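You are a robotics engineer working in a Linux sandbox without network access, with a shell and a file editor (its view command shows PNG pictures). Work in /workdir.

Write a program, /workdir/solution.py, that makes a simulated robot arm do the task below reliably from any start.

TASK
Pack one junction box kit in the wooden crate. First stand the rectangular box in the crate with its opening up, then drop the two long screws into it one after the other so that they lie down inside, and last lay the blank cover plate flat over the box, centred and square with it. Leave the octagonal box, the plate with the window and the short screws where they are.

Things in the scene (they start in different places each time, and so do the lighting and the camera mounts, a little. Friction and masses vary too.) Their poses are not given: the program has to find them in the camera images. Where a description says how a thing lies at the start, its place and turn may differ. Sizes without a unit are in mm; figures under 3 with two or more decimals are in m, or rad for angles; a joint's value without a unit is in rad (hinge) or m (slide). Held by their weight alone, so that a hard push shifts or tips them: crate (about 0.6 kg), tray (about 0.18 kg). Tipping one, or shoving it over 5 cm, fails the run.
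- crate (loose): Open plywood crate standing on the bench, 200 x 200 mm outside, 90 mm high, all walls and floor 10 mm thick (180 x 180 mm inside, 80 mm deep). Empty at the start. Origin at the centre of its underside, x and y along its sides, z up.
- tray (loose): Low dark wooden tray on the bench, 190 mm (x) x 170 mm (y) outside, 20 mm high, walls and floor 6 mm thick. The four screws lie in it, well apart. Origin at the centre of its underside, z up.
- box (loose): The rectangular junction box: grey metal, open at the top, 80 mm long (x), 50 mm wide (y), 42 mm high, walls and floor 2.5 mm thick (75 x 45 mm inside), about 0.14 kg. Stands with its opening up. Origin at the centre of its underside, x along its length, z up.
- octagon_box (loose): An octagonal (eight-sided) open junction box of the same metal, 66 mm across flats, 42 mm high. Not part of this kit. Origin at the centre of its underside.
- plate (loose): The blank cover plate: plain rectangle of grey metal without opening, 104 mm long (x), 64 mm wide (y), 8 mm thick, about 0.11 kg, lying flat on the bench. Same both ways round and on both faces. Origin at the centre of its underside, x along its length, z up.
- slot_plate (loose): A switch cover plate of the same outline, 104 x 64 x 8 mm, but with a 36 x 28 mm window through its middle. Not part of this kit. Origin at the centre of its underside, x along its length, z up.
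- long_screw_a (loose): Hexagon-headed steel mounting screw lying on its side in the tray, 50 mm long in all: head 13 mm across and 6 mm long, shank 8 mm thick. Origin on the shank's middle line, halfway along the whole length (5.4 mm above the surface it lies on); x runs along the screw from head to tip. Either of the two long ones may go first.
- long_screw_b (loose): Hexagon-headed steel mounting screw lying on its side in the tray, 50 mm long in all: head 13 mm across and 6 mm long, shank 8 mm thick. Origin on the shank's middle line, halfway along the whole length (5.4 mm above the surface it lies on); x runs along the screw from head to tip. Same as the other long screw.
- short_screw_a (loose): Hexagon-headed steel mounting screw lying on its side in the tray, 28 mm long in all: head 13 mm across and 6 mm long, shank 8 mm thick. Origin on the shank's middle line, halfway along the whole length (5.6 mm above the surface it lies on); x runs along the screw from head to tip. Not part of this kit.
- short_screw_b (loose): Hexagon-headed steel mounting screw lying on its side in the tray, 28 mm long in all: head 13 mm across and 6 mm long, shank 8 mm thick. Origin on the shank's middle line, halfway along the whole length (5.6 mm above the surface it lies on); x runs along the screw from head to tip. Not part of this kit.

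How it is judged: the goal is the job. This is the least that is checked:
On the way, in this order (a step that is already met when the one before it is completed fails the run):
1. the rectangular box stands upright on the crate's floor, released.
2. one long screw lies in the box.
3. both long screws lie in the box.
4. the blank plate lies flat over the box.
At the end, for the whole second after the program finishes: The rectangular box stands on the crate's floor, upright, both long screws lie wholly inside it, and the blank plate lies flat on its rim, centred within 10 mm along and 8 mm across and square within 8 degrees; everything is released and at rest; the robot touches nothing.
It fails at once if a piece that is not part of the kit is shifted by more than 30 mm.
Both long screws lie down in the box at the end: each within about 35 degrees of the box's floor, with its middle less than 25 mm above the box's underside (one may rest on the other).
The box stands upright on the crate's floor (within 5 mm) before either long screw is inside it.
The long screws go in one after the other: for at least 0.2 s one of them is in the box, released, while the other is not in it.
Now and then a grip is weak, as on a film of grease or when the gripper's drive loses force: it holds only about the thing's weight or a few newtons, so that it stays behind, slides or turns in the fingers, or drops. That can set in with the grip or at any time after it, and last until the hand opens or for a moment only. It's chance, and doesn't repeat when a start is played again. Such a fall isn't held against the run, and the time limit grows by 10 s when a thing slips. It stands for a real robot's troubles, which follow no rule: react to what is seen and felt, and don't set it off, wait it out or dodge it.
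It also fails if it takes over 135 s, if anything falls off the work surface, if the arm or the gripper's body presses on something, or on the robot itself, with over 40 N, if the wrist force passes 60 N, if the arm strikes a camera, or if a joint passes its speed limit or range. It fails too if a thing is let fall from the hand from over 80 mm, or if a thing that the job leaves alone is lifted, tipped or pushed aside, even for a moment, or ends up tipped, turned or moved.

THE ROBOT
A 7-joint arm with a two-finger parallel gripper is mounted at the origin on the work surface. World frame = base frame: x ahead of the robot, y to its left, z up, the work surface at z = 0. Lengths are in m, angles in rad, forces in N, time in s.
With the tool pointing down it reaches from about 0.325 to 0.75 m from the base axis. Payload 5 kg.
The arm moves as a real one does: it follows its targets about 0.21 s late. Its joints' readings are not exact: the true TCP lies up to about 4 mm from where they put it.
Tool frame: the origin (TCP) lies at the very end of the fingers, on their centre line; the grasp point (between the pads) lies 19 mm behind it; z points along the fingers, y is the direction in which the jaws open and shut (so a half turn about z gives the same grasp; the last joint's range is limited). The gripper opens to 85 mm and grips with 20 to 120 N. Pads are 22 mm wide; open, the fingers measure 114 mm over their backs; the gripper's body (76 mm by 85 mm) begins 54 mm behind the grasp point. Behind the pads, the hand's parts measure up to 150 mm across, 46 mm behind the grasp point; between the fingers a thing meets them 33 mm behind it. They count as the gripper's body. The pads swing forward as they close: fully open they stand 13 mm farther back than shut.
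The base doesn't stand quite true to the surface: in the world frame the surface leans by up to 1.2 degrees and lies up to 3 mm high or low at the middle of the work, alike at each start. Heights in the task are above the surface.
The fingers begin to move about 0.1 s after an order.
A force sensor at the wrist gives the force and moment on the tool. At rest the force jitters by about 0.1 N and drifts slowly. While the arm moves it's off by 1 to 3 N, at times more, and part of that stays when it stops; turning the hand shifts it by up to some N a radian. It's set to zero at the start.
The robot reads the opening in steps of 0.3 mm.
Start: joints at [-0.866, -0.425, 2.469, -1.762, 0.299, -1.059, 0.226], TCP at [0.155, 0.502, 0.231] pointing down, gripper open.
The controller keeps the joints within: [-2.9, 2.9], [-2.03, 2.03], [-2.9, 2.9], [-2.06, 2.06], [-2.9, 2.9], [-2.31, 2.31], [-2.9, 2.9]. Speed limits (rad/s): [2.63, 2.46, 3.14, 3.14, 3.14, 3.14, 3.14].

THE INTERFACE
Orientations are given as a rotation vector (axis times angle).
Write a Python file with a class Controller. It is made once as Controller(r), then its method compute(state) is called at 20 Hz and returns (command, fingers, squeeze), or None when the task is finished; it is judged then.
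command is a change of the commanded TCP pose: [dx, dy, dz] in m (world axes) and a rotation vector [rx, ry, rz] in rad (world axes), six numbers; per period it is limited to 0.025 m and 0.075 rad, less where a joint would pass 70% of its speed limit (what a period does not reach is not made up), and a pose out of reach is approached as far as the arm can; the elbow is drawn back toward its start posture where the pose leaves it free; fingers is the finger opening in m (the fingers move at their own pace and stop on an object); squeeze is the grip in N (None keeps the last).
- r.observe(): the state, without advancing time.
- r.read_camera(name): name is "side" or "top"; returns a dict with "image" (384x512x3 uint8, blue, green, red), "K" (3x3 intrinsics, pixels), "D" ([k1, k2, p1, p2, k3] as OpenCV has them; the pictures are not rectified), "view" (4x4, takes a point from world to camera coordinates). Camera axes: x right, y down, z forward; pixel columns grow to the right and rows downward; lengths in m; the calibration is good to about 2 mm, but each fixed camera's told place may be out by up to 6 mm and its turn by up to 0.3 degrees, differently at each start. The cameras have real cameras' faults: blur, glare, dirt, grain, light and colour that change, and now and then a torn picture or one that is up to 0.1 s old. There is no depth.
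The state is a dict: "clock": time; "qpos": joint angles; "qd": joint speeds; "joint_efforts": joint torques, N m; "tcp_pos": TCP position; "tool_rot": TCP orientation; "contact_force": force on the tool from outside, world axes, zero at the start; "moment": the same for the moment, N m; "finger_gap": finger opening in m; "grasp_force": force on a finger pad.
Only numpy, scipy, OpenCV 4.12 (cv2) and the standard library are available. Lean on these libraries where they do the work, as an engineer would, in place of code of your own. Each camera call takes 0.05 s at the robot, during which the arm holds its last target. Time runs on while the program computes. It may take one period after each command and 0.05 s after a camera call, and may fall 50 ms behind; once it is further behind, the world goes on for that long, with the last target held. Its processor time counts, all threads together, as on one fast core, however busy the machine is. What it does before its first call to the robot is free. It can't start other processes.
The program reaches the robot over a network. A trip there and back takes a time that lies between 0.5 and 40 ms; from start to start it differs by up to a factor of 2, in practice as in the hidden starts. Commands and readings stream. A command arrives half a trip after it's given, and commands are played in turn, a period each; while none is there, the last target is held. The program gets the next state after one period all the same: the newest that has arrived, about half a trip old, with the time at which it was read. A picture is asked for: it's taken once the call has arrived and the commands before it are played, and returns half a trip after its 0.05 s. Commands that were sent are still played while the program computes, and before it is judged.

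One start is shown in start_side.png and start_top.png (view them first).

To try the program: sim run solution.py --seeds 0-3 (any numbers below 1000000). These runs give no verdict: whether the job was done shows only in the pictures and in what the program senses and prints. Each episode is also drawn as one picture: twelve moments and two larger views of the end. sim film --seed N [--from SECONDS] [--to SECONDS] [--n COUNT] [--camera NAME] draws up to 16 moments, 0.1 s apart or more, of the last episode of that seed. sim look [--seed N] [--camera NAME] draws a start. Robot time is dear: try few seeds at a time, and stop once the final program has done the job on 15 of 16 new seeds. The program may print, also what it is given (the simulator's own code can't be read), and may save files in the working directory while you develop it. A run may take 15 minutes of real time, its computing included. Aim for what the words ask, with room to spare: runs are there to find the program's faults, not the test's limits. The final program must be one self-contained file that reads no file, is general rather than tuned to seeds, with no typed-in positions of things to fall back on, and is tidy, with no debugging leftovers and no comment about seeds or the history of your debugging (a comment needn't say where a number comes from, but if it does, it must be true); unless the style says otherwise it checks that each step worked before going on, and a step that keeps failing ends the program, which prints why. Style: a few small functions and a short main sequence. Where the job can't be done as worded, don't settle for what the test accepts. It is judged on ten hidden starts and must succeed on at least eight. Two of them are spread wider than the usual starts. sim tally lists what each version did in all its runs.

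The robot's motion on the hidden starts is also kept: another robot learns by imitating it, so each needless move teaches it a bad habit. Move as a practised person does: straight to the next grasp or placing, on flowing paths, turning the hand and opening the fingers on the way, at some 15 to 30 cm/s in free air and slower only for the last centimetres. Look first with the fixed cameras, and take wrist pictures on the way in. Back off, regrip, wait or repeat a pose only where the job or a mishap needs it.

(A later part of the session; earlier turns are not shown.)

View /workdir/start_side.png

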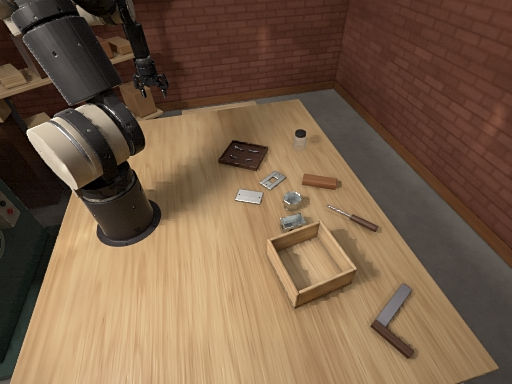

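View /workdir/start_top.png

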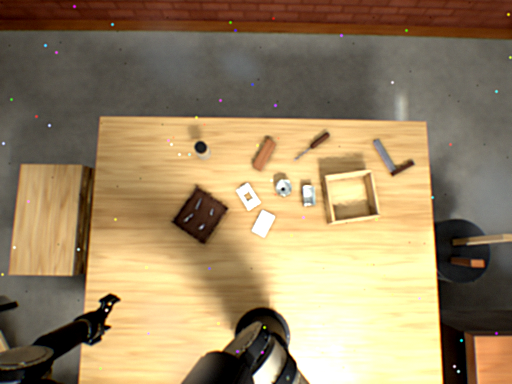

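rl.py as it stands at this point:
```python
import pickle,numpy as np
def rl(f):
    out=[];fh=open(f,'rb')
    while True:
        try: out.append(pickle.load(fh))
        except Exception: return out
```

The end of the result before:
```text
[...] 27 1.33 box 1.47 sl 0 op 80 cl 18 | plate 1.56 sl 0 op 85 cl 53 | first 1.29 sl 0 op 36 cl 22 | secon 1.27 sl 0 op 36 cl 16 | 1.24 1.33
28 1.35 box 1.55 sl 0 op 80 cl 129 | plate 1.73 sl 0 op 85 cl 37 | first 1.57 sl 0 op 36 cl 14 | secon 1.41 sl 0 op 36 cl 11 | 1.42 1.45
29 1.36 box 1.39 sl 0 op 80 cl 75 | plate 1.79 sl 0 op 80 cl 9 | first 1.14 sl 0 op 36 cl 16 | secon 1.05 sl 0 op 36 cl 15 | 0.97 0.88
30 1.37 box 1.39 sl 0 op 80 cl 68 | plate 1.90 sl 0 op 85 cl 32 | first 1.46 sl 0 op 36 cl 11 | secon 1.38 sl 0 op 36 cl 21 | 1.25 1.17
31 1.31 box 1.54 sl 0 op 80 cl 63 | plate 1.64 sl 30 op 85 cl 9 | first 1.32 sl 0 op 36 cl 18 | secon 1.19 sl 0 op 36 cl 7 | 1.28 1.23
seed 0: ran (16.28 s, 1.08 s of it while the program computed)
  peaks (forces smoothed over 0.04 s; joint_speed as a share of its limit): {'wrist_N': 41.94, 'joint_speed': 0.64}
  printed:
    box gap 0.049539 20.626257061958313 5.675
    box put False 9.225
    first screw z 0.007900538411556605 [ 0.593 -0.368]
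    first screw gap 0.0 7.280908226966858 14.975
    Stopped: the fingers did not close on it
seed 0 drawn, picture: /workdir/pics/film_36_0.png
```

```bash
cd /workdir; cat > tr.py <<'E'
import sys
from rl import *
np.set_printoptions(precision=1,suppress=True,linewidth=200)
L=rl(f'logs/r{sys.argv[1]}.pkl'); a,b=map(float,sys.argv[2:4]); k=int(sys.argv[4]) if len(sys.argv)>4 else 1
for l in L[::k]:
    if l[0]=='st' and a<=l[1]['clock']<=b:
        st=l[1]; print('%.2f'%st['clock'],l[2][:3]*1000,'%.2f'%l[2][3],st['tcp_pos']*1000,st['contact_force'],(st['moment']*1000).round(),'gap %.1f F %.1f'%(st['finger_gap']*1000,st['grasp_force']),l[3] and '%.0f'%(l[3][1]*1000), 'q1 %.2f q4 %.2f q7 %.2f'%tuple(st['qpos'][[0,3,6]]))
E
python3 tr.py 0 4.3 15.2
```

View /workdir/pics/film_36_0.png

```text
4.33 [500.   41.   37.5] 1.27 [496.3  46.1  84.1] [-0.6  0.1  0.1] [11.  3. -2.] gap 79.9 F 0.0 80 q1 -2.00 q4 -1.91 q7 -1.56
4.38 [500.   41.   32.2] 1.27 [496.8  45.5  74.5] [-0.8  1.  -0. ] [13.  1. -5.] gap 79.9 F 0.0 80 q1 -2.02 q4 -1.91 q7 -1.57
4.42 [500.   41.   28.1] 1.27 [497.   44.9  65.3] [-0.7  0.1 -0.3] [  5.   0. -13.] gap 79.9 F 0.0 80 q1 -2.03 q4 -1.91 q7 -1.58
4.47 [500.   41.   25.2] 1.27 [497.   44.1  56.7] [ 0.4  0.9 -1.1] [8. 5. 9.] gap 79.9 F 0.0 80 q1 -2.04 q4 -1.91 q7 -1.59
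4.53 [500.  41.  23.] 1.27 [496.9  43.5  48.9] [ 0.3  0.8 -0.7] [ 7.  1. -6.] gap 79.9 F 0.0 80 q1 -2.05 q4 -1.91 q7 -1.59
4.58 [500.   41.   21.5] 1.27 [496.9  42.9  42.2] [-0.1  0.2 -0.8] [-9.  5. -6.] gap 79.9 F 0.0 80 q1 -2.06 q4 -1.91 q7 -1.60
4.62 [500.   41.   20.3] 1.27 [497.   42.6  36.7] [ 0.3 -0.4 -0.4] [ 5. 10.  7.] gap 79.9 F 0.0 80 q1 -2.07 q4 -1.91 q7 -1.60
4.67 [500.   41.   19.5] 1.27 [497.3  42.5  32.2] [-0.1 -0.5 -0.5] [12. 11.  1.] gap 79.9 F 0.0 80 q1 -2.07 q4 -1.91 q7 -1.61
4.72 [500.   41.   18.9] 1.27 [497.6  42.6  28.8] [ 0.1  0.1 -0.3] [10. -2.  2.] gap 79.9 F 0.0 80 q1 -2.08 q4 -1.91 q7 -1.61
4.78 [500.   41.   18.7] 1.27 [497.9  42.9  26.3] [-0.4 -0.4 -0.1] [2. 5. 1.] gap 79.9 F 0.0 80 q1 -2.08 q4 -1.91 q7 -1.61
4.83 [500.   41.   18.6] 1.27 [498.3  43.2  24.4] [-0.1  0.1 -0.6] [3. 5. 3.] gap 79.9 F 0.0 80 q1 -2.08 q4 -1.91 q7 -1.61
4.88 [500.   41.   18.5] 1.27 [498.6  43.5  23. ] [-0.1 -0.3 -0.3] [12. 11.  4.] gap 79.9 F 0.0 80 q1 -2.08 q4 -1.90 q7 -1.62
4.92 [500.   41.   18.5] 1.27 [498.8  43.8  22. ] [ 0.   0.2 -0. ] [10.  3. -0.] gap 79.9 F 0.0 80 q1 -2.09 q4 -1.90 q7 -1.62
4.97 [500.   41.   18.5] 1.27 [498.9  44.   21.2] [-0.1 -0.1 -0.4] [12.  8. -3.] gap 79.9 F 0.0 80 q1 -2.09 q4 -1.90 q7 -1.62
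5.03 [500.   41.   18.5] 1.27 [499.   43.9  20.6] [-0.2  0.1 -0.2] [ 3. 10. -5.] gap 79.9 F 0.0 80 q1 -2.09 q4 -1.90 q7 -1.62
5.08 [500.   41.   18.5] 1.27 [499.1  43.8  20.2] [-0.  -0.2 -0.3] [ 4.  3. -1.] gap 79.9 F 0.0 80 q1 -2.09 q4 -1.90 q7 -1.62
5.12 [500.   41.   18.5] 1.27 [499.1  43.6  19.8] [-0.6 -0.  -0.2] [-1.  7.  0.] gap 79.9 F 0.0 0 q1 -2.09 q4 -1.90 q7 -1.62
5.17 [500.   41.   18.5] 1.27 [499.1  43.5  19.4] [-0.3 -0.4 -0.1] [-0. 10.  2.] gap 79.9 F 0.0 0 q1 -2.09 q4 -1.90 q7 -1.62
5.58 [500.   41.   18.5] 1.27 [499.1  42.6  18.6] [-4.   2.9 21.8] [568. 899. -18.] gap 49.5 F 20.9 0 q1 -2.09 q4 -1.90 q7 -1.62
5.62 [500.   41.   18.5] 1.27 [499.1  42.6  18.5] [-4.2  3.  21.9] [573. 902.  -1.] gap 49.5 F 20.9 0 q1 -2.09 q4 -1.90 q7 -1.61
5.67 [500.   41.   18.7] 1.27 [499.1  42.5  18.6] [-2.6  3.5 20. ] [685. 654.   2.] gap 49.5 F 20.6 0 q1 -2.09 q4 -1.90 q7 -1.61
5.72 [500.   41.   19.2] 1.27 [499.2  42.5  18.6] [-2.3  3.1 18.1] [628. 581.  -3.] gap 49.5 F 20.4 0 q1 -2.09 q4 -1.90 q7 -1.61
5.78 [500.   41.   20.5] 1.27 [499.2  42.5  18.5] [-2.9  4.5 24.4] [876. 668.   0.] gap 49.5 F 21.1 0 q1 -2.09 q4 -1.90 q7 -1.61
5.83 [500.   41.   23.2] 1.27 [499.2  42.5  18.6] [-2.3  4.4 22.3] [875. 517.   2.] gap 49.5 F 21.0 0 q1 -2.09 q4 -1.90 q7 -1.61
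5.88 [500.   41.   27.3] 1.27 [499.2  42.3  18.6] [-0.1  1.3  5.7] [315.  53.  -2.] gap 49.5 F 19.7 0 q1 -2.09 q4 -1.90 q7 -1.61
5.92 [500.   41.   33.2] 1.27 [499.3  42.2  18.8] [ 0.2  0.1 -1.2] [ 1. 11.  1.] gap 49.5 F 21.0 0 q1 -2.09 q4 -1.90 q7 -1.61
5.97 [500.   41.   40.5] 1.27 [499.3  41.8  19.3] [ 0.2 -0.1 -1.5] [-2. -5.  4.] gap 49.5 F 21.0 0 q1 -2.09 q4 -1.90 q7 -1.61
6.03 [500.   41.   49.2] 1.27 [499.1  41.4  20.9] [-0.   0.5 -1.7] [25. -1.  4.] gap 49.5 F 21.0 0 q1 -2.09 q4 -1.90 q7 -1.61
6.08 [500.   41.   58.7] 1.27 [498.8  40.7  23.8] [-0.2  0.7 -2. ] [10.  2.  1.] gap 49.5 F 21.0 0 q1 -2.09 q4 -1.90 q7 -1.60
6.12 [500.   41.   68.5] 1.27 [498.7  40.1  28.2] [-0.3  0.2 -2.2] [-14.   5.  -3.] gap 49.5 F 21.0 0 q1 -2.09 q4 -1.90 q7 -1.60
6.17 [500.   41.   78.5] 1.27 [498.9  39.8  34.2] [-0.6 -0.4 -1.1] [-16.  -2.  -2.] gap 49.5 F 21.0 0 q1 -2.08 q4 -1.90 q7 -1.59
6.22 [500.   41.   88.5] 1.27 [499.2  40.   41.6] [-0.9 -1.1 -1.8] [-26.  14.   3.] gap 49.5 F 21.0 0 q1 -2.07 q4 -1.90 q7 -1.59
6.28 [500.   41.1  98.5] 1.27 [499.6  40.7  50. ] [-1.  -0.1 -1.7] [-1. -3. -3.] gap 49.5 F 21.0 0 q1 -2.06 q4 -1.90 q7 -1.58
6.33 [499.9  41.4 108.2] 1.27 [500.   41.4  59.2] [-0.8 -0.5 -0.6] [21. -5.  4.] gap 49.5 F 21.0 0 q1 -2.05 q4 -1.90 q7 -1.57
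6.38 [499.7  42.6 117.3] 1.27 [500.   41.9  68.6] [ 0.3 -0.1 -2. ] [7. 7. 2.] gap 49.5 F 21.0 0 q1 -2.04 q4 -1.90 q7 -1.56
6.42 [499.3  45.2 125.4] 1.27 [499.9  42.3  78.3] [-1.1 -0.1 -2.4] [ 3. 12. -2.] gap 49.5 F 21.0 0 q1 -2.03 q4 -1.90 q7 -1.55
6.47 [498.5  49.7 132.1] 1.27 [500.   42.7  88.1] [-0.7  0.1 -1.2] [-1.  9. -8.] gap 49.5 F 21.0 0 q1 -2.02 q4 -1.90 q7 -1.54
6.53 [497.3  56.3 137.2] 1.27 [500.1  43.2  97.7] [-0.7 -1.2 -1.6] [-30.  -8.   1.] gap 49.5 F 21.0 0 q1 -2.01 q4 -1.90 q7 -1.53
6.58 [495.7  65.2 140.5] 1.27 [500.1  44.1 107. ] [-0.8 -0.7 -1.2] [-26.  -3.  -3.] gap 49.5 F 21.0 0 q1 -1.99 q4 -1.90 q7 -1.52
6.62 [493.8  76.1 142.5] 1.27 [499.9  45.8 115.7] [-0.4 -0.5 -0.9] [-51.   3.  -4.] gap 49.5 F 21.0 0 q1 -1.98 q4 -1.89 q7 -1.51
6.67 [491.6  88.5 143.3] 1.27 [499.5  48.7 123.4] [ 0.3 -1.  -0.5] [-65.   4.  -3.] gap 49.5 F 21.0 0 q1 -1.97 q4 -1.89 q7 -1.50
6.72 [489.2 101.7 143.4] 1.27 [498.7  53.3 129.9] [ 0.7 -1.1 -0.4] [-80. -14. -13.] gap 49.5 F 21.0 0 q1 -1.95 q4 -1.89 q7 -1.48
6.78 [486.8 115.4 143.2] 1.27 [497.7  59.8 135.1] [-0.2 -1.3 -1. ] [-83.   2.   7.] gap 49.5 F 21.0 0 q1 -1.93 q4 -1.89 q7 -1.47
6.83 [484.4 129.2 143. ] 1.27 [496.2  68.2 138.9] [ 1.  -1.3 -0.7] [-81. -12.   2.] gap 49.5 F 21.0 0 q1 -1.91 q4 -1.89 q7 -1.45
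6.88 [481.9 143.  142.7] 1.27 [494.5  78.3 141.4] [ 0.7 -1.   0.2] [-46.  -6.  -6.] gap 49.5 F 21.0 0 q1 -1.88 q4 -1.88 q7 -1.43
6.92 [479.5 156.8 142.5] 1.27 [492.4  89.6 143. ] [-1.  -0.1 -0.1] [-45.  -2.  -5.] gap 49.5 F 21.0 0 q1 -1.86 q4 -1.88 q7 -1.41
6.97 [477.1 170.6 142.3] 1.27 [490.2 101.9 143.9] [ 0.2 -0.5 -0.4] [-40.  -1.   3.] gap 49.5 F 21.0 0 q1 -1.83 q4 -1.88 q7 -1.39
7.03 [474.6 184.3 142. ] 1.27 [487.8 115.  144.2] [ 0.1 -0.8 -1. ] [-27.  -2.   2.] gap 49.5 F 21.0 0 q1 -1.81 q4 -1.88 q7 -1.37
7.08 [472.2 198.1 141.8] 1.27 [485.3 128.4 144.2] [-0.  -0.2 -0.5] [-19.   5.  -4.] gap 49.5 F 21.0 0 q1 -1.78 q4 -1.87 q7 -1.34
7.12 [469.7 211.9 141.5] 1.27 [482.8 141.9 144. ] [-0.6  0.4 -0.2] [-4. 10.  3.] gap 49.5 F 21.0 0 q1 -1.75 q4 -1.86 q7 -1.32
7.17 [467.3 225.7 141.3] 1.27 [480.3 155.5 143.8] [-0.7  0.6 -0.8] [-10.   3.  -2.] gap 49.5 F 21.0 0 q1 -1.73 q4 -1.86 q7 -1.29
7.22 [464.9 239.5 141. ] 1.27 [477.9 169.1 143.6] [ 0.1  0.2 -1.5] [-12.   6.  10.] gap 49.5 F 21.0 0 q1 -1.71 q4 -1.85 q7 -1.27
7.28 [462.4 253.3 140.8] 1.27 [475.6 182.7 143.4] [-0.4 -0.5 -2.1] [-11.  -1.  -3.] gap 49.5 F 21.0 0 q1 -1.69 q4 -1.84 q7 -1.24
7.33 [460.  267.  140.5] 1.27 [473.4 196.2 143.4] [ 0.9  0.3 -1.4] [-10.   3.   7.] gap 49.5 F 21.0 0 q1 -1.66 q4 -1.83 q7 -1.22
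7.38 [457.5 280.8 140.3] 1.28 [471.2 209.8 143.2] [ 0.6  0.1 -1.4] [-17.   7.   6.] gap 49.5 F 21.0 0 q1 -1.64 q4 -1.82 q7 -1.19
7.42 [455.1 294.6 140.1] 1.28 [468.7 223.6 143. ] [-0.9  0.6 -1. ] [-13.   1.   3.] gap 49.5 F 21.0 0 q1 -1.63 q4 -1.81 q7 -1.16
7.47 [452.6 308.4 139.8] 1.28 [466.2 237.8 142.7] [-0.6  0.8 -1.3] [6. 4. 1.] gap 49.5 F 21.0 0 q1 -1.61 q4 -1.79 q7 -1.13
7.53 [450.2 322.2 139.6] 1.28 [463.7 251.8 142.3] [ 0.1  0.6 -1.6] [ 4.  8. -1.] gap 49.5 F 21.0 0 q1 -1.59 q4 -1.78 q7 -1.10
7.58 [447.8 336.  139.3] 1.28 [461.2 265.5 142.1] [ 0.5  0.3 -2.5] [-12.   6.   3.] gap 49.5 F 21.0 0 q1 -1.58 q4 -1.76 q7 -1.07
7.62 [445.3 349.7 139.1] 1.28 [458.8 279.4 141.9] [-0.7  0.1 -2.5] [-8.  8. -4.] gap 49.5 F 21.0 0 q1 -1.56 q4 -1.75 q7 -1.04
7.67 [442.9 363.4 138.8] 1.28 [456.3 293.2 141.6] [-1.2 -0.1 -1.7] [-6. 12. -4.] gap 49.5 F 21.0 0 q1 -1.55 q4 -1.73 q7 -1.01
7.72 [440.5 376.8 138.2] 1.28 [453.8 307.1 141.5] [-0.9  0.7 -2.1] [-14.   2.  -4.] gap 49.5 F 21.0 0 q1 -1.54 q4 -1.71 q7 -0.97
7.78 [438.3 389.2 137. ] 1.28 [451.3 321.  141.3] [-0.4  0.3 -1.4] [-4.  8. -4.] gap 49.5 F 21.0 0 q1 -1.53 q4 -1.69 q7 -0.94
7.83 [436.4 400.2 134.8] 1.28 [448.9 334.8 141.1] [ 0.3  0.9 -1.9] [-3. 10.  9.] gap 49.5 F 21.0 0 q1 -1.52 q4 -1.66 q7 -0.91
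7.88 [434.8 409.2 131.2] 1.28 [446.5 348.5 140.8] [ 0.2  1.1 -0.6] [0. 6. 3.] gap 49.5 F 21.0 0 q1 -1.51 q4 -1.64 q7 -0.88
7.92 [433.6 416.  126. ] 1.28 [444.1 362.  140.2] [-0.5  1.7  0.1] [-3.  8. -2.] gap 49.5 F 21.0 0 q1 -1.50 q4 -1.62 q7 -0.85
7.97 [432.8 420.6 119.2] 1.28 [441.8 374.8 139.3] [-0.9  0.2 -1.3] [34. 17. -5.] gap 49.5 F 21.0 0 q1 -1.50 q4 -1.59 q7 -0.82
8.03 [432.3 423.3 111.1] 1.28 [439.6 386.7 137.5] [-0.3  0.8 -1.9] [49. 15.  5.] gap 49.5 F 21.0 0 q1 -1.49 q4 -1.57 q7 -0.79
8.07 [432.1 424.5 102. ] 1.28 [437.6 397.1 134.8] [ 0.1  1.9 -1.1] [ 77. -17.  -3.] gap 49.5 F 21.0 0 q1 -1.49 q4 -1.55 q7 -0.77
8.12 [432.  424.9  92.3] 1.28 [435.5 405.5 130.8] [-1.2  0.8 -0.3] [61. 41.  3.] gap 49.5 F 21.0 0 q1 -1.49 q4 -1.54 q7 -0.75
8.18 [432.  425.   82.4] 1.28 [434.  412.5 125.6] [-1.   1.4 -0.6] [57. 22.  5.] gap 49.5 F 21.0 0 q1 -1.49 q4 -1.53 q7 -0.74
8.22 [432.  425.   72.6] 1.28 [432.8 417.9 119.1] [-0.6  1.2 -0.1] [61. 26.  1.] gap 49.5 F 21.0 0 q1 -1.49 q4 -1.52 q7 -0.72
8.28 [432.  425.   63.2] 1.28 [431.9 421.6 111.5] [ 0.1  0.7 -0.9] [47. 29. -1.] gap 49.5 F 21.0 0 q1 -1.49 q4 -1.52 q7 -0.72
8.32 [432.  425.   54.6] 1.28 [431.3 424.  103.2] [-0.3 -1.4 -0.5] [-5. 47.  2.] gap 49.5 F 21.0 0 q1 -1.50 q4 -1.52 q7 -0.71
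8.38 [432. 425.  47.] 1.28 [431.2 425.9  94.5] [-0.6 -0.6 -1.2] [31. 26.  2.] gap 49.5 F 21.0 0 q1 -1.50 q4 -1.52 q7 -0.71
8.43 [432.  425.   40.7] 1.28 [431.3 426.9  85.5] [-0.2 -0.  -0.6] [21.  9. -5.] gap 49.5 F 21.0 0 q1 -1.51 q4 -1.52 q7 -0.70
8.47 [432.  425.   35.8] 1.28 [431.4 427.2  76.3] [-0.9 -0.1 -0.8] [14.  1. -1.] gap 49.5 F 21.0 0 q1 -1.52 q4 -1.52 q7 -0.70
8.53 [432. 425.  32.] 1.28 [431.5 427.2  67.5] [-0.3  1.  -2. ] [-5. 11.  6.] gap 49.5 F 21.0 0 q1 -1.52 q4 -1.52 q7 -0.70
8.57 [432.  425.   29.3] 1.28 [431.4 427.1  59.1] [ 0.1 -0.3 -2.5] [ 1. -1. 11.] gap 49.5 F 21.0 0 q1 -1.53 q4 -1.52 q7 -0.70
8.62 [432.  425.   27.3] 1.28 [431.3 426.9  51.5] [-0.2 -1.1 -2.4] [10. 14. -3.] gap 49.5 F 21.0 0 q1 -1.54 q4 -1.53 q7 -0.69
8.68 [432.  425.   25.8] 1.28 [431.3 426.6  45. ] [ 0.1 -0.4 -2.3] [ 2.  3. -2.] gap 49.5 F 21.0 0 q1 -1.54 q4 -1.53 q7 -0.69
8.72 [432.  425.   24.8] 1.28 [431.4 426.2  39.4] [ 0.7  0.1 -1.3] [-1.  6.  3.] gap 49.5 F 21.0 0 q1 -1.55 q4 -1.53 q7 -0.69
8.78 [432. 425.  24.] 1.28 [431.5 425.8  34.9] [ 1.1 -0.1 -1.8] [ 1.  6. -3.] gap 49.5 F 21.0 0 q1 -1.55 q4 -1.53 q7 -0.68
8.82 [432.  425.   23.6] 1.28 [431.6 425.4  31.4] [-0.2  0.3 -2.5] [-2. 10. -2.] gap 49.5 F 21.0 0 q1 -1.56 q4 -1.53 q7 -0.68
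8.88 [432.  425.   23.3] 1.28 [431.7 425.3  28.9] [-0.2  0.  -2. ] [ 4.  8. -3.] gap 49.5 F 21.0 0 q1 -1.56 q4 -1.53 q7 -0.68
8.93 [432.  425.   23.3] 1.28 [431.9 425.2  27. ] [-0.4 -0.1 -1.1] [3. 1. 9.] gap 49.5 F 21.0 0 q1 -1.56 q4 -1.53 q7 -0.67
8.97 [432.  425.   23.3] 1.28 [431.9 425.2  25.6] [-0.1 -0.6 -1.1] [-12.   7.   7.] gap 49.5 F 21.0 0 q1 -1.56 q4 -1.53 q7 -0.67
9.03 [432.  425.   23.3] 1.28 [432.  425.2  24.6] [-0.3 -0.2 -1.1] [-8. 16.  5.] gap 49.5 F 21.0 0 q1 -1.57 q4 -1.53 q7 -0.66
9.07 [432.  425.   23.3] 1.28 [431.9 425.3  23.9] [-0.3 -0.3 -1.3] [-4. 16.  3.] gap 49.5 F 21.0 0 q1 -1.57 q4 -1.53 q7 -0.66
9.12 [432.  425.   23.3] 1.28 [431.9 425.3  23.5] [-0.2 -0.  -1.1] [0. 9. 4.] gap 49.5 F 21.0 0 q1 -1.57 q4 -1.53 q7 -0.66
9.18 [432.  425.   23.3] 1.28 [431.8 425.4  23.2] [-0.2 -0.  -1.2] [ 1. 11. -1.] gap 49.5 F 21.0 0 q1 -1.57 q4 -1.53 q7 -0.65
9.22 [432.  425.   23.3] 1.28 [431.8 425.5  23. ] [-0.3 -0.2 -1.4] [-8. 11. -0.] gap 49.5 F 21.0 66 q1 -1.58 q4 -1.54 q7 -0.65
9.28 [432.  425.   23.3] 1.28 [431.8 425.5  22.9] [-0.2  0.1 -0.9] [-1.  9.  8.] gap 49.5 F 21.0 66 q1 -1.58 q4 -1.54 q7 -0.64
9.32 [432.  425.   23.3] 1.28 [431.8 425.4  22.7] [-0.1  0.1 -1.2] [-2.  8.  1.] gap 49.5 F 21.0 66 q1 -1.58 q4 -1.54 q7 -0.64
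9.38 [432.  425.   23.3] 1.28 [431.8 425.3  22.6] [0.  0.1 0.3] [ 6.  6. -3.] gap 54.3 F 0.0 66 q1 -1.58 q4 -1.54 q7 -0.63
9.43 [432.  425.   23.3] 1.28 [431.9 425.2  22.5] [-0.1  0.1  0.2] [ 6.  9. -4.] gap 61.3 F 0.0 66 q1 -1.58 q4 -1.54 q7 -0.63
9.47 [432.  425.   23.3] 1.28 [431.9 425.1  22.4] [0.  0.  0.2] [3. 5. 8.] gap 65.4 F 0.0 66 q1 -1.58 q4 -1.54 q7 -0.63
9.53 [432.  425.   23.4] 1.28 [431.9 425.   22.3] [ 0.   0.  -0.1] [ 5.  8. -1.] gap 65.4 F 0.0 66 q1 -1.59 q4 -1.54 q7 -0.62
9.57 [432.  425.   23.9] 1.28 [431.9 424.9  22.2] [-0. -0. -0.] [ 2.  8. -5.] gap 65.4 F 0.0 66 q1 -1.59 q4 -1.54 q7 -0.62
9.62 [432.  425.   25.3] 1.28 [431.9 424.9  22.2] [0.1 0.1 0.2] [ 9.  9. -1.] gap 65.4 F 0.0 66 q1 -1.59 q4 -1.54 q7 -0.61
9.68 [432.  425.   27.9] 1.28 [431.9 424.9  22.2] [-0.2 -0.2  0.1] [-4.  1. -4.] gap 65.4 F 0.0 66 q1 -1.59 q4 -1.54 q7 -0.61
9.72 [432. 425.  32.] 1.28 [431.8 424.7  22.3] [-0.2 -0.  -0.2] [5. 0. 2.] gap 65.4 F 0.0 66 q1 -1.59 q4 -1.54 q7 -0.60
9.78 [432.  425.   37.9] 1.28 [431.8 424.6  22.7] [-0.2 -0.  -0.1] [ 1.  3. -5.] gap 65.4 F 0.0 66 q1 -1.59 q4 -1.54 q7 -0.60
9.82 [432.  425.   45.3] 1.28 [431.8 424.4  23.5] [ 0.1 -0.1 -0.4] [-3. 13.  8.] gap 65.4 F 0.0 66 q1 -1.59 q4 -1.54 q7 -0.60
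9.88 [432.  425.   53.9] 1.28 [432.2 424.3  25.2] [-0.2  0.3 -0.5] [ 9. -7.  0.] gap 65.4 F 0.0 66 q1 -1.59 q4 -1.54 q7 -0.59
9.93 [432.  425.   63.4] 1.28 [432.2 423.9  28. ] [ 0.2  0.2 -0.8] [ -2. -10.  -6.] gap 65.4 F 0.0 66 q1 -1.59 q4 -1.54 q7 -0.59
9.97 [432.  425.   73.3] 1.28 [432.  423.4  32. ] [-1.1  0.3 -0.9] [2. 6. 4.] gap 65.4 F 0.0 66 q1 -1.59 q4 -1.54 q7 -0.58
10.03 [432.  425.   83.3] 1.28 [431.9 423.2  37.6] [-0.3  1.2 -2.1] [ 9.  7. -3.] gap 65.4 F 0.0 66 q1 -1.59 q4 -1.54 q7 -0.58
10.07 [432.  424.9  93.2] 1.28 [432.  423.3  44.8] [-0.1  1.  -1. ] [ 2. -4.  3.] gap 65.4 F 0.0 66 q1 -1.59 q4 -1.54 q7 -0.57
10.12 [432.1 424.4 102.9] 1.28 [432.1 423.5  53.3] [ 0.3  0.7 -1.3] [10. -8. -2.] gap 65.4 F 0.0 66 q1 -1.59 q4 -1.54 q7 -0.56
10.18 [432.4 423.1 111.9] 1.28 [432.1 423.9  62.8] [-0.4  0.7 -0.4] [-9. -4.  2.] gap 65.4 F 0.0 66 q1 -1.58 q4 -1.54 q7 -0.55
10.22 [433.  420.3 119.9] 1.28 [432.1 424.8  72.8] [-1.4  1.   0.2] [ 4. -1. -5.] gap 65.4 F 0.0 36 q1 -1.58 q4 -1.54 q7 -0.55
10.28 [433.9 415.5 126.5] 1.27 [432.  425.6  82.9] [-1.1 -0.3 -0. ] [12.  1. -5.] gap 65.4 F 0.0 36 q1 -1.57 q4 -1.54 q7 -0.54
10.32 [435.3 408.6 131.6] 1.27 [431.9 425.9  92.7] [ 0.4  0.3 -0. ] [32. 12.  1.] gap 65.4 F 0.0 36 q1 -1.57 q4 -1.54 q7 -0.53
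10.38 [437.2 399.4 135. ] 1.26 [432.1 425.2 102. ] [-0.2  0.1 -0.5] [33.  1. -3.] gap 61.0 F 0.0 36 q1 -1.56 q4 -1.54 q7 -0.53
10.43 [439.5 388.3 137.1] 1.25 [432.5 423.9 110.7] [0.1 0.9 0.3] [50.  7.  2.] gap 53.6 F 0.0 36 q1 -1.56 q4 -1.54 q7 -0.52
10.47 [442.  375.8 138.3] 1.24 [433.3 421.  118.2] [0.3 1.  0.8] [62.  6. -1.] gap 46.2 F 0.0 36 q1 -1.56 q4 -1.54 q7 -0.52
10.53 [444.7 362.5 138.8] 1.23 [434.3 416.1 124.5] [-0.   0.5  0.9] [42.  7. -1.] gap 38.8 F 0.0 36 q1 -1.56 q4 -1.55 q7 -0.52
10.57 [447.5 348.9 139.1] 1.22 [435.5 409.3 129.4] [-0.3  0.4  1. ] [47.  9. -2.] gap 36.1 F 0.0 36 q1 -1.56 q4 -1.56 q7 -0.52
10.62 [450.2 335.1 139.3] 1.21 [436.6 400.5 133.1] [0.5 0.  0.5] [38. 18.  0.] gap 36.1 F 0.0 36 q1 -1.56 q4 -1.58 q7 -0.52
10.68 [453.  321.4 139.6] 1.20 [438.3 390.3 135.8] [0.1 0.1 1.6] [33. 25. -4.] gap 36.1 F 0.0 36 q1 -1.57 q4 -1.60 q7 -0.52
10.72 [455.8 307.7 139.8] 1.18 [440.7 379.  137.6] [0.6 0.  0.5] [36.  5. -2.] gap 36.1 F 0.0 36 q1 -1.57 q4 -1.62 q7 -0.53
10.78 [458.6 294.  140.1] 1.17 [443.4 366.7 138.9] [-1.2 -0.7  0.8] [21. 14. -1.] gap 36.1 F 0.0 36 q1 -1.58 q4 -1.64 q7 -0.53
10.82 [461.4 280.3 140.3] 1.16 [446.2 353.7 139.8] [-0.3 -1.2 -0.3] [22.  7.  2.] gap 36.1 F 0.0 36 q1 -1.59 q4 -1.67 q7 -0.54
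10.88 [464.2 266.6 140.5] 1.15 [449.1 340.4 140.5] [-0.4 -0.6 -0.1] [21.  2. -1.] gap 36.1 F 0.0 36 q1 -1.60 q4 -1.69 q7 -0.55
10.93 [467.  252.8 140.8] 1.14 [452.  326.9 141. ] [ 0.6 -1.1 -0.5] [ 6.  4. -1.] gap 36.1 F 0.0 36 q1 -1.61 q4 -1.71 q7 -0.56
10.97 [469.7 239.1 141. ] 1.13 [454.9 313.3 141.3] [ 0.2 -0.5  0.2] [ 2. -3. -7.] gap 36.1 F 0.0 36 q1 -1.63 q4 -1.73 q7 -0.57
11.03 [472.5 225.4 141.3] 1.12 [457.8 299.6 141.6] [ 0.5 -0.9  0.7] [ 3. -9. -4.] gap 36.1 F 0.0 36 q1 -1.64 q4 -1.75 q7 -0.58
11.07 [475.3 211.7 141.5] 1.11 [460.6 286.1 141.8] [ 0.2  0.2 -1.1] [ 2. -3. -6.] gap 36.1 F 0.0 36 q1 -1.66 q4 -1.77 q7 -0.59
11.12 [478.1 198.  141.7] 1.09 [463.5 272.4 142.1] [-0.6 -0.4  0.2] [ 2. -7. -6.] gap 36.1 F 0.0 36 q1 -1.67 q4 -1.79 q7 -0.60
11.18 [480.9 184.2 142. ] 1.08 [466.3 258.8 142.2] [-1.3  0.7 -0.5] [ 7. -2. -5.] gap 36.1 F 0.0 36 q1 -1.69 q4 -1.81 q7 -0.61
11.22 [483.7 170.5 142.2] 1.07 [469.2 245.1 142.4] [0.2 0.7 0.1] [  4. -10.  -6.] gap 36.1 F 0.0 36 q1 -1.70 q4 -1.82 q7 -0.62
11.28 [486.4 156.8 142.5] 1.06 [472.  231.4 142.6] [-0.6  0.2  0.7] [ 2. -1.  4.] gap 36.1 F 0.0 36 q1 -1.72 q4 -1.84 q7 -0.63
11.32 [489.2 143.1 142.7] 1.05 [474.9 217.7 142.7] [-1.3 -0.5  0. ] [-1. -1. -4.] gap 36.1 F 0.0 36 q1 -1.74 q4 -1.85 q7 -0.64
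11.38 [492.  129.4 143. ] 1.04 [477.7 204.  142.9] [ 0.2 -0.7 -0. ] [ 8. -8.  6.] gap 36.1 F 0.0 36 q1 -1.76 q4 -1.86 q7 -0.65
11.43 [494.8 115.7 143.2] 1.03 [480.6 190.4 143. ] [ 0.4 -1.5 -2.2] [ -9. -11.  -3.] gap 36.1 F 0.0 36 q1 -1.78 q4 -1.87 q7 -0.67
11.47 [497.6 101.9 143.4] 1.02 [483.4 176.7 143.2] [ 0.6 -0.1 -2.3] [  5. -12.  -8.] gap 36.1 F 0.0 36 q1 -1.80 q4 -1.88 q7 -0.68
11.53 [500.4  88.2 143.7] 1.00 [486.3 163.  143.4] [-0.1 -0.3 -1.2] [ 15. -10.  -3.] gap 36.1 F 0.0 36 q1 -1.83 q4 -1.88 q7 -0.69
11.57 [503.2  74.5 143.9] 0.99 [489.1 149.3 143.6] [0.4 0.  0.2] [  6. -16.  -2.] gap 36.1 F 0.0 36 q1 -1.85 q4 -1.89 q7 -0.71
11.62 [505.9  60.8 144.2] 0.98 [492.  135.5 143.8] [-0.2 -0.7  0.8] [ 8. -5.  5.] gap 36.1 F 0.0 36 q1 -1.88 q4 -1.89 q7 -0.72
11.68 [508.7  47.1 144.4] 0.97 [495.  121.7 144.1] [ 0.2 -0.9  0.9] [ 0. -5. -3.] gap 36.1 F 0.0 36 q1 -1.90 q4 -1.90 q7 -0.73
11.72 [511.5  33.3 144.6] 0.96 [498.  107.7 144.4] [ 0.6 -1.   1.3] [ -2. -15.  -9.] gap 36.1 F 0.0 36 q1 -1.93 q4 -1.90 q7 -0.75
11.78 [514.3  19.6 144.9] 0.95 [500.9  93.8 144.6] [ 0.4 -0.8  0.8] [  7. -23. -10.] gap 36.1 F 0.0 36 q1 -1.96 q4 -1.90 q7 -0.76
11.82 [517.1   5.9 145.1] 0.94 [503.6  79.7 144.6] [-1.2 -0.8  0.4] [-16. -11.  -2.] gap 36.1 F 0.0 36 q1 -1.99 q4 -1.90 q7 -0.78
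11.88 [519.9  -7.8 145.4] 0.93 [506.5  66.  144.8] [-0.4 -1.2 -0.4] [ -4. -23.  -9.] gap 36.1 F 0.0 36 q1 -2.02 q4 -1.89 q7 -0.79
11.93 [522.7 -21.5 145.6] 0.91 [509.4  52.4 145.1] [ 1.4 -1.2  0.4] [  4. -12.  -6.] gap 36.1 F 0.0 36 q1 -2.05 q4 -1.89 q7 -0.81
11.97 [525.4 -35.2 145.8] 0.90 [512.3  38.7 145.5] [ 1.1 -0.9 -0.3] [ 1. -7.  4.] gap 36.1 F 0.0 36 q1 -2.08 q4 -1.88 q7 -0.82
12.03 [528.2 -49.  146.1] 0.89 [515.2  25.1 145.8] [ 0.7 -0.8 -0.6] [  2. -13.  -5.] gap 36.1 F 0.0 36 q1 -2.11 q4 -1.88 q7 -0.83
12.07 [531.  -62.7 146.3] 0.88 [518.   11.3 146.1] [ 1.   0.4 -0.4] [  8. -16.   3.] gap 36.1 F 0.0 36 q1 -2.14 q4 -1.87 q7 -0.85
12.12 [533.8 -76.4 146.6] 0.87 [520.9  -2.4 146.4] [ 1.4 -0.7 -0.2] [ -3. -17.  -2.] gap 36.1 F 0.0 36 q1 -2.18 q4 -1.86 q7 -0.86
12.18 [536.6 -90.1 146.8] 0.86 [523.8 -16.1 146.6] [ 1.  -0.2 -0.6] [ -6. -17.  -5.] gap 36.1 F 0.0 36 q1 -2.21 q4 -1.85 q7 -0.88
12.22 [ 539.4 -103.8  147.1] 0.85 [526.6 -29.9 146.9] [ 0.6 -0.3  0.8] [  5. -21.   3.] gap 36.1 F 0.0 36 q1 -2.24 q4 -1.83 q7 -0.89
12.28 [ 542.2 -117.5  147.3] 0.84 [529.4 -43.7 147.1] [ 0.4  1.1 -0.3] [  4. -16.  -9.] gap 36.1 F 0.0 36 q1 -2.28 q4 -1.82 q7 -0.90
12.32 [ 544.9 -131.3  147.5] 0.83 [532.3 -57.4 147.3] [ 0.5  0.6 -0. ] [  9. -14. -13.] gap 36.1 F 0.0 36 q1 -2.31 q4 -1.80 q7 -0.92
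12.38 [ 547.7 -145.   147.8] 0.81 [535.1 -71.2 147.6] [ 0.4  0.2 -1.1] [ -1. -19.  -5.] gap 36.1 F 0.0 36 q1 -2.35 q4 -1.79 q7 -0.93
12.43 [ 550.5 -158.7  148. ] 0.80 [537.9 -85.  147.9] [-0.   0.9 -0. ] [ -7. -35.  -7.] gap 36.1 F 0.0 36 q1 -2.38 q4 -1.77 q7 -0.94
12.47 [ 553.3 -172.4  148.3] 0.79 [540.8 -98.7 148.2] [-0.3  0.7  0.7] [ -2. -28.  -6.] gap 36.1 F 0.0 36 q1 -2.42 q4 -1.75 q7 -0.95
12.53 [ 556.1 -186.1  148.5] 0.78 [ 543.6 -112.5  148.4] [0.3 1.4 0. ] [  4. -17.  -1.] gap 36.1 F 0.0 36 q1 -2.45 q4 -1.73 q7 -0.96
12.57 [ 558.9 -199.9  148.7] 0.77 [ 546.5 -126.3  148.7] [ 0.8  1.2 -0.2] [ -1. -26.  -9.] gap 36.1 F 0.0 36 q1 -2.49 q4 -1.70 q7 -0.97
12.62 [ 561.6 -213.6  149. ] 0.76 [ 549.3 -140.   149. ] [0.5 0.1 0.2] [  0. -26.  -5.] gap 36.1 F 0.0 36 q1 -2.52 q4 -1.68 q7 -0.98
12.68 [ 564.4 -227.3  149.2] 0.75 [ 552.2 -153.8  149.4] [ 0.2 -0.7 -0.4] [ -4. -25.  -9.] gap 36.1 F 0.0 36 q1 -2.56 q4 -1.65 q7 -0.99
12.72 [ 567.2 -241.   149.5] 0.74 [ 555.  -167.5  149.6] [ 0.7 -0.6  0.5] [ -8. -26. -12.] gap 36.1 F 0.0 36 q1 -2.59 q4 -1.63 q7 -1.00
12.78 [ 570.  -254.7  149.7] 0.72 [ 557.9 -181.3  150. ] [ 0.7  0.1 -0.8] [  2. -33. -12.] gap 36.1 F 0.0 36 q1 -2.63 q4 -1.60 q7 -1.01
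12.82 [ 572.8 -268.4  149.9] 0.71 [ 560.7 -195.1  150.3] [ 0.6 -0.3 -0.2] [ -2. -29.  -2.] gap 36.1 F 0.0 36 q1 -2.66 q4 -1.57 q7 -1.02
12.88 [ 575.6 -282.2  150.2] 0.70 [ 563.6 -208.9  150.6] [0.3 0.1 0. ] [ -6. -25.  -7.] gap 36.1 F 0.0 36 q1 -2.70 q4 -1.54 q7 -1.03
12.93 [ 578.4 -295.9  150.4] 0.69 [ 566.4 -222.8  151. ] [ 1.2 -1.  -0.5] [  6. -35.  -7.] gap 36.1 F 0.0 36 q1 -2.73 q4 -1.50 q7 -1.03
12.97 [ 581.1 -309.5  150.6] 0.68 [ 569.1 -236.9  151.4] [ 1.8 -1.1  0.6] [-18. -35.  -7.] gap 36.1 F 0.0 36 q1 -2.76 q4 -1.47 q7 -1.04
13.03 [ 583.8 -322.6  150.4] 0.67 [ 572.1 -250.1  151.9] [ 1.4 -1.6 -0.2] [ -5. -27.  -5.] gap 36.1 F 0.0 36 q1 -2.80 q4 -1.43 q7 -1.05
13.07 [ 586.3 -334.8  149.5] 0.66 [ 575.1 -262.8  152.6] [ 2.   0.1 -0.4] [  0. -31. -11.] gap 36.1 F 0.0 36 q1 -2.82 q4 -1.40 q7 -1.07
13.12 [ 588.4 -345.3  147.4] 0.65 [ 578.  -275.6  153.9] [ 0.8 -0.2  0.8] [  4. -32.  -6.] gap 36.1 F 0.0 36 q1 -2.85 q4 -1.35 q7 -1.10
13.18 [ 590.1 -353.9  143.7] 0.64 [ 580.4 -289.   155.8] [ 1.6 -0.   0.9] [ -2. -58.  -4.] gap 36.1 F 0.0 36 q1 -2.87 q4 -1.31 q7 -1.14
13.22 [ 591.4 -360.2  138.4] 0.64 [ 581.3 -303.   157.3] [ 1.2 -1.2  0.7] [-56. -62. -19.] gap 36.1 F 0.0 36 q1 -2.88 q4 -1.27 q7 -1.18
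13.28 [ 592.3 -364.3  131.5] 0.63 [ 580.5 -316.2  157.2] [ 0.7 -0.7 -0.4] [-104.  -53.  -11.] gap 36.1 F 0.0 36 q1 -2.89 q4 -1.23 q7 -1.23
13.32 [ 592.7 -366.6  123.3] 0.63 [ 578.6 -327.7  154.9] [ 1.9 -2.   1.3] [-66. -21.   2.] gap 36.1 F 0.0 36 q1 -2.89 q4 -1.20 q7 -1.28
13.38 [ 592.9 -367.7  114. ] 0.63 [ 576.3 -337.9  149.3] [ 1.  -0.9  0.9] [-101.  -33.  -11.] gap 36.1 F 0.0 36 q1 -2.89 q4 -1.18 q7 -1.32
13.43 [ 593.  -368.   104.2] 0.63 [ 574.1 -344.7  140.2] [ 1.2 -1.1  1.8] [-116.  -19.  -18.] gap 36.1 F 0.0 36 q1 -2.90 q4 -1.17 q7 -1.35
13.47 [ 593.  -368.    94.3] 0.63 [ 573.2 -347.   129.5] [-0.1 -1.   0.4] [-61. -27. -12.] gap 36.1 F 0.0 36 q1 -2.90 q4 -1.17 q7 -1.37
13.53 [ 593.  -368.    84.3] 0.63 [ 574.1 -346.3  119.3] [ 0.2 -0.1 -1.3] [-12. -22.  -2.] gap 36.1 F 0.0 36 q1 -2.90 q4 -1.16 q7 -1.39
13.57 [ 593.  -368.    74.3] 0.63 [ 576.4 -344.3  111.2] [ 0.9 -0.6 -1.2] [ -2. -42. -11.] gap 36.1 F 0.0 36 q1 -2.90 q4 -1.16 q7 -1.40
13.62 [ 593.  -368.    64.4] 0.63 [ 579.8 -342.7  104.9] [-0.  -0.4 -1.1] [  1. -29.  -2.] gap 36.1 F 0.0 36 q1 -2.90 q4 -1.16 q7 -1.42
13.68 [ 593.  -368.    54.9] 0.63 [ 583.8 -342.    99.3] [ 1.7 -0.1  0.6] [ 10. -67.  -3.] gap 36.1 F 0.0 36 q1 -2.90 q4 -1.16 q7 -1.43
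13.72 [ 593.  -368.    46.2] 0.63 [ 586.8 -342.2   93.2] [ 0.6 -0.1  0.5] [ 11. -66.   2.] gap 36.1 F 0.0 36 q1 -2.90 q4 -1.17 q7 -1.44
13.78 [ 593.  -368.    38.4] 0.63 [ 588.3 -342.7   85.9] [ 1.2 -0.8  1.6] [  4. -58.  -9.] gap 36.1 F 0.0 36 q1 -2.90 q4 -1.17 q7 -1.45
13.82 [ 593. -368.   32.] 0.63 [ 588.8 -343.5   77.4] [ 0.2 -0.9  0.2] [ -1. -41.  -9.] gap 36.1 F 0.0 36 q1 -2.90 q4 -1.18 q7 -1.47
13.88 [ 593. -368.   27.] 0.63 [ 588.5 -344.4   68.1] [ 0.4 -0.3 -0.1] [ 13. -36. -10.] gap 36.1 F 0.0 36 q1 -2.90 q4 -1.18 q7 -1.48
13.93 [ 593.  -368.    23.3] 0.63 [ 587.8 -345.2   58.7] [ 0.6 -1.4  0.2] [-13. -22.  -1.] gap 36.1 F 0.0 36 q1 -2.90 q4 -1.19 q7 -1.49
13.97 [ 593.  -368.    20.8] 0.63 [ 586.8 -345.9   49.6] [-0.1 -0.5  1.7] [  0. -22. -10.] gap 36.1 F 0.0 36 q1 -2.90 q4 -1.19 q7 -1.50
14.03 [ 593.  -368.    19.2] 0.63 [ 585.6 -346.8   41.3] [ 0.1 -1.  -0.3] [  3. -25.  -0.] gap 36.1 F 0.0 36 q1 -2.90 q4 -1.20 q7 -1.51
14.07 [ 593.  -368.    18.2] 0.63 [ 584.8 -347.6   34.2] [ 1.4 -0.   0.5] [ -2. -31.  -4.] gap 36.1 F 0.0 36 q1 -2.90 q4 -1.20 q7 -1.51
14.12 [ 593.  -368.    17.5] 0.63 [ 584.  -348.4   28.4] [ 1.  -0.2 -0.4] [  2. -31. -12.] gap 36.1 F 0.0 36 q1 -2.90 q4 -1.20 q7 -1.52
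14.18 [ 593. -368.   17.] 0.63 [ 583.4 -349.2   24. ] [ 0.7 -0.1 -0.2] [  4. -18.  -6.] gap 36.1 F 0.0 36 q1 -2.90 q4 -1.20 q7 -1.52
14.22 [ 593.  -368.    16.7] 0.63 [ 583.1 -349.8   20.9] [ 1.1 -0.   0.2] [ 20. -40.  -1.] gap 36.1 F 0.4 36 q1 -2.90 q4 -1.20 q7 -1.53
14.28 [ 593.  -368.    23.4] 0.63 [ 583.4 -350.4   19.4] [ 0.7  7.9 46.2] [ 548. -532.  103.] gap 36.1 F 23.6 36 q1 -2.90 q4 -1.20 q7 -1.53
14.32 [ 593.  -368.    21.4] 0.63 [ 583.9 -350.9   19.3] [-3.5  8.2 43.7] [600. 313.  -0.] gap 36.1 F 22.1 36 q1 -2.90 q4 -1.20 q7 -1.53
14.38 [ 593.  -368.    21.4] 0.63 [ 584.5 -351.5   19.6] [-0.7  0.3 26.7] [-431.    1.  -44.] gap 36.1 F 13.2 36 q1 -2.90 q4 -1.20 q7 -1.53
14.43 [ 593.  -368.    21.4] 0.63 [ 584.9 -351.7   20. ] [-1.  -0.8 13.7] [-390.  195.  -51.] gap 36.1 F 6.9 0 q1 -2.90 q4 -1.20 q7 -1.53
14.47 [ 593.  -368.    21.4] 0.63 [ 585.1 -351.5   20.5] [ 0.4 -1.   3.9] [-168.   60.  -30.] gap 36.1 F 1.8 0 q1 -2.90 q4 -1.21 q7 -1.53
14.88 [ 593.  -368.    21.4] 0.63 [ 585.3 -351.1   21.5] [ 3.1 -0.9 14.3] [-238. -468.   11.] gap 0.0 F 7.3 0 q1 -2.90 q4 -1.21 q7 -1.53
14.93 [ 593.  -368.    21.4] 0.63 [ 585.4 -351.1   21.5] [ 3.2 -0.9 14.2] [-229. -466.   14.] gap 0.0 F 7.3 0 q1 -2.90 q4 -1.21 q7 -1.53
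14.97 [ 593.  -368.    21.4] 0.63 [ 585.4 -351.1   21.5] [ 3.2 -0.8 14.3] [-230. -497.   19.] gap 0.0 F 7.3 None q1 -2.90 q4 -1.21 q7 -1.53
```

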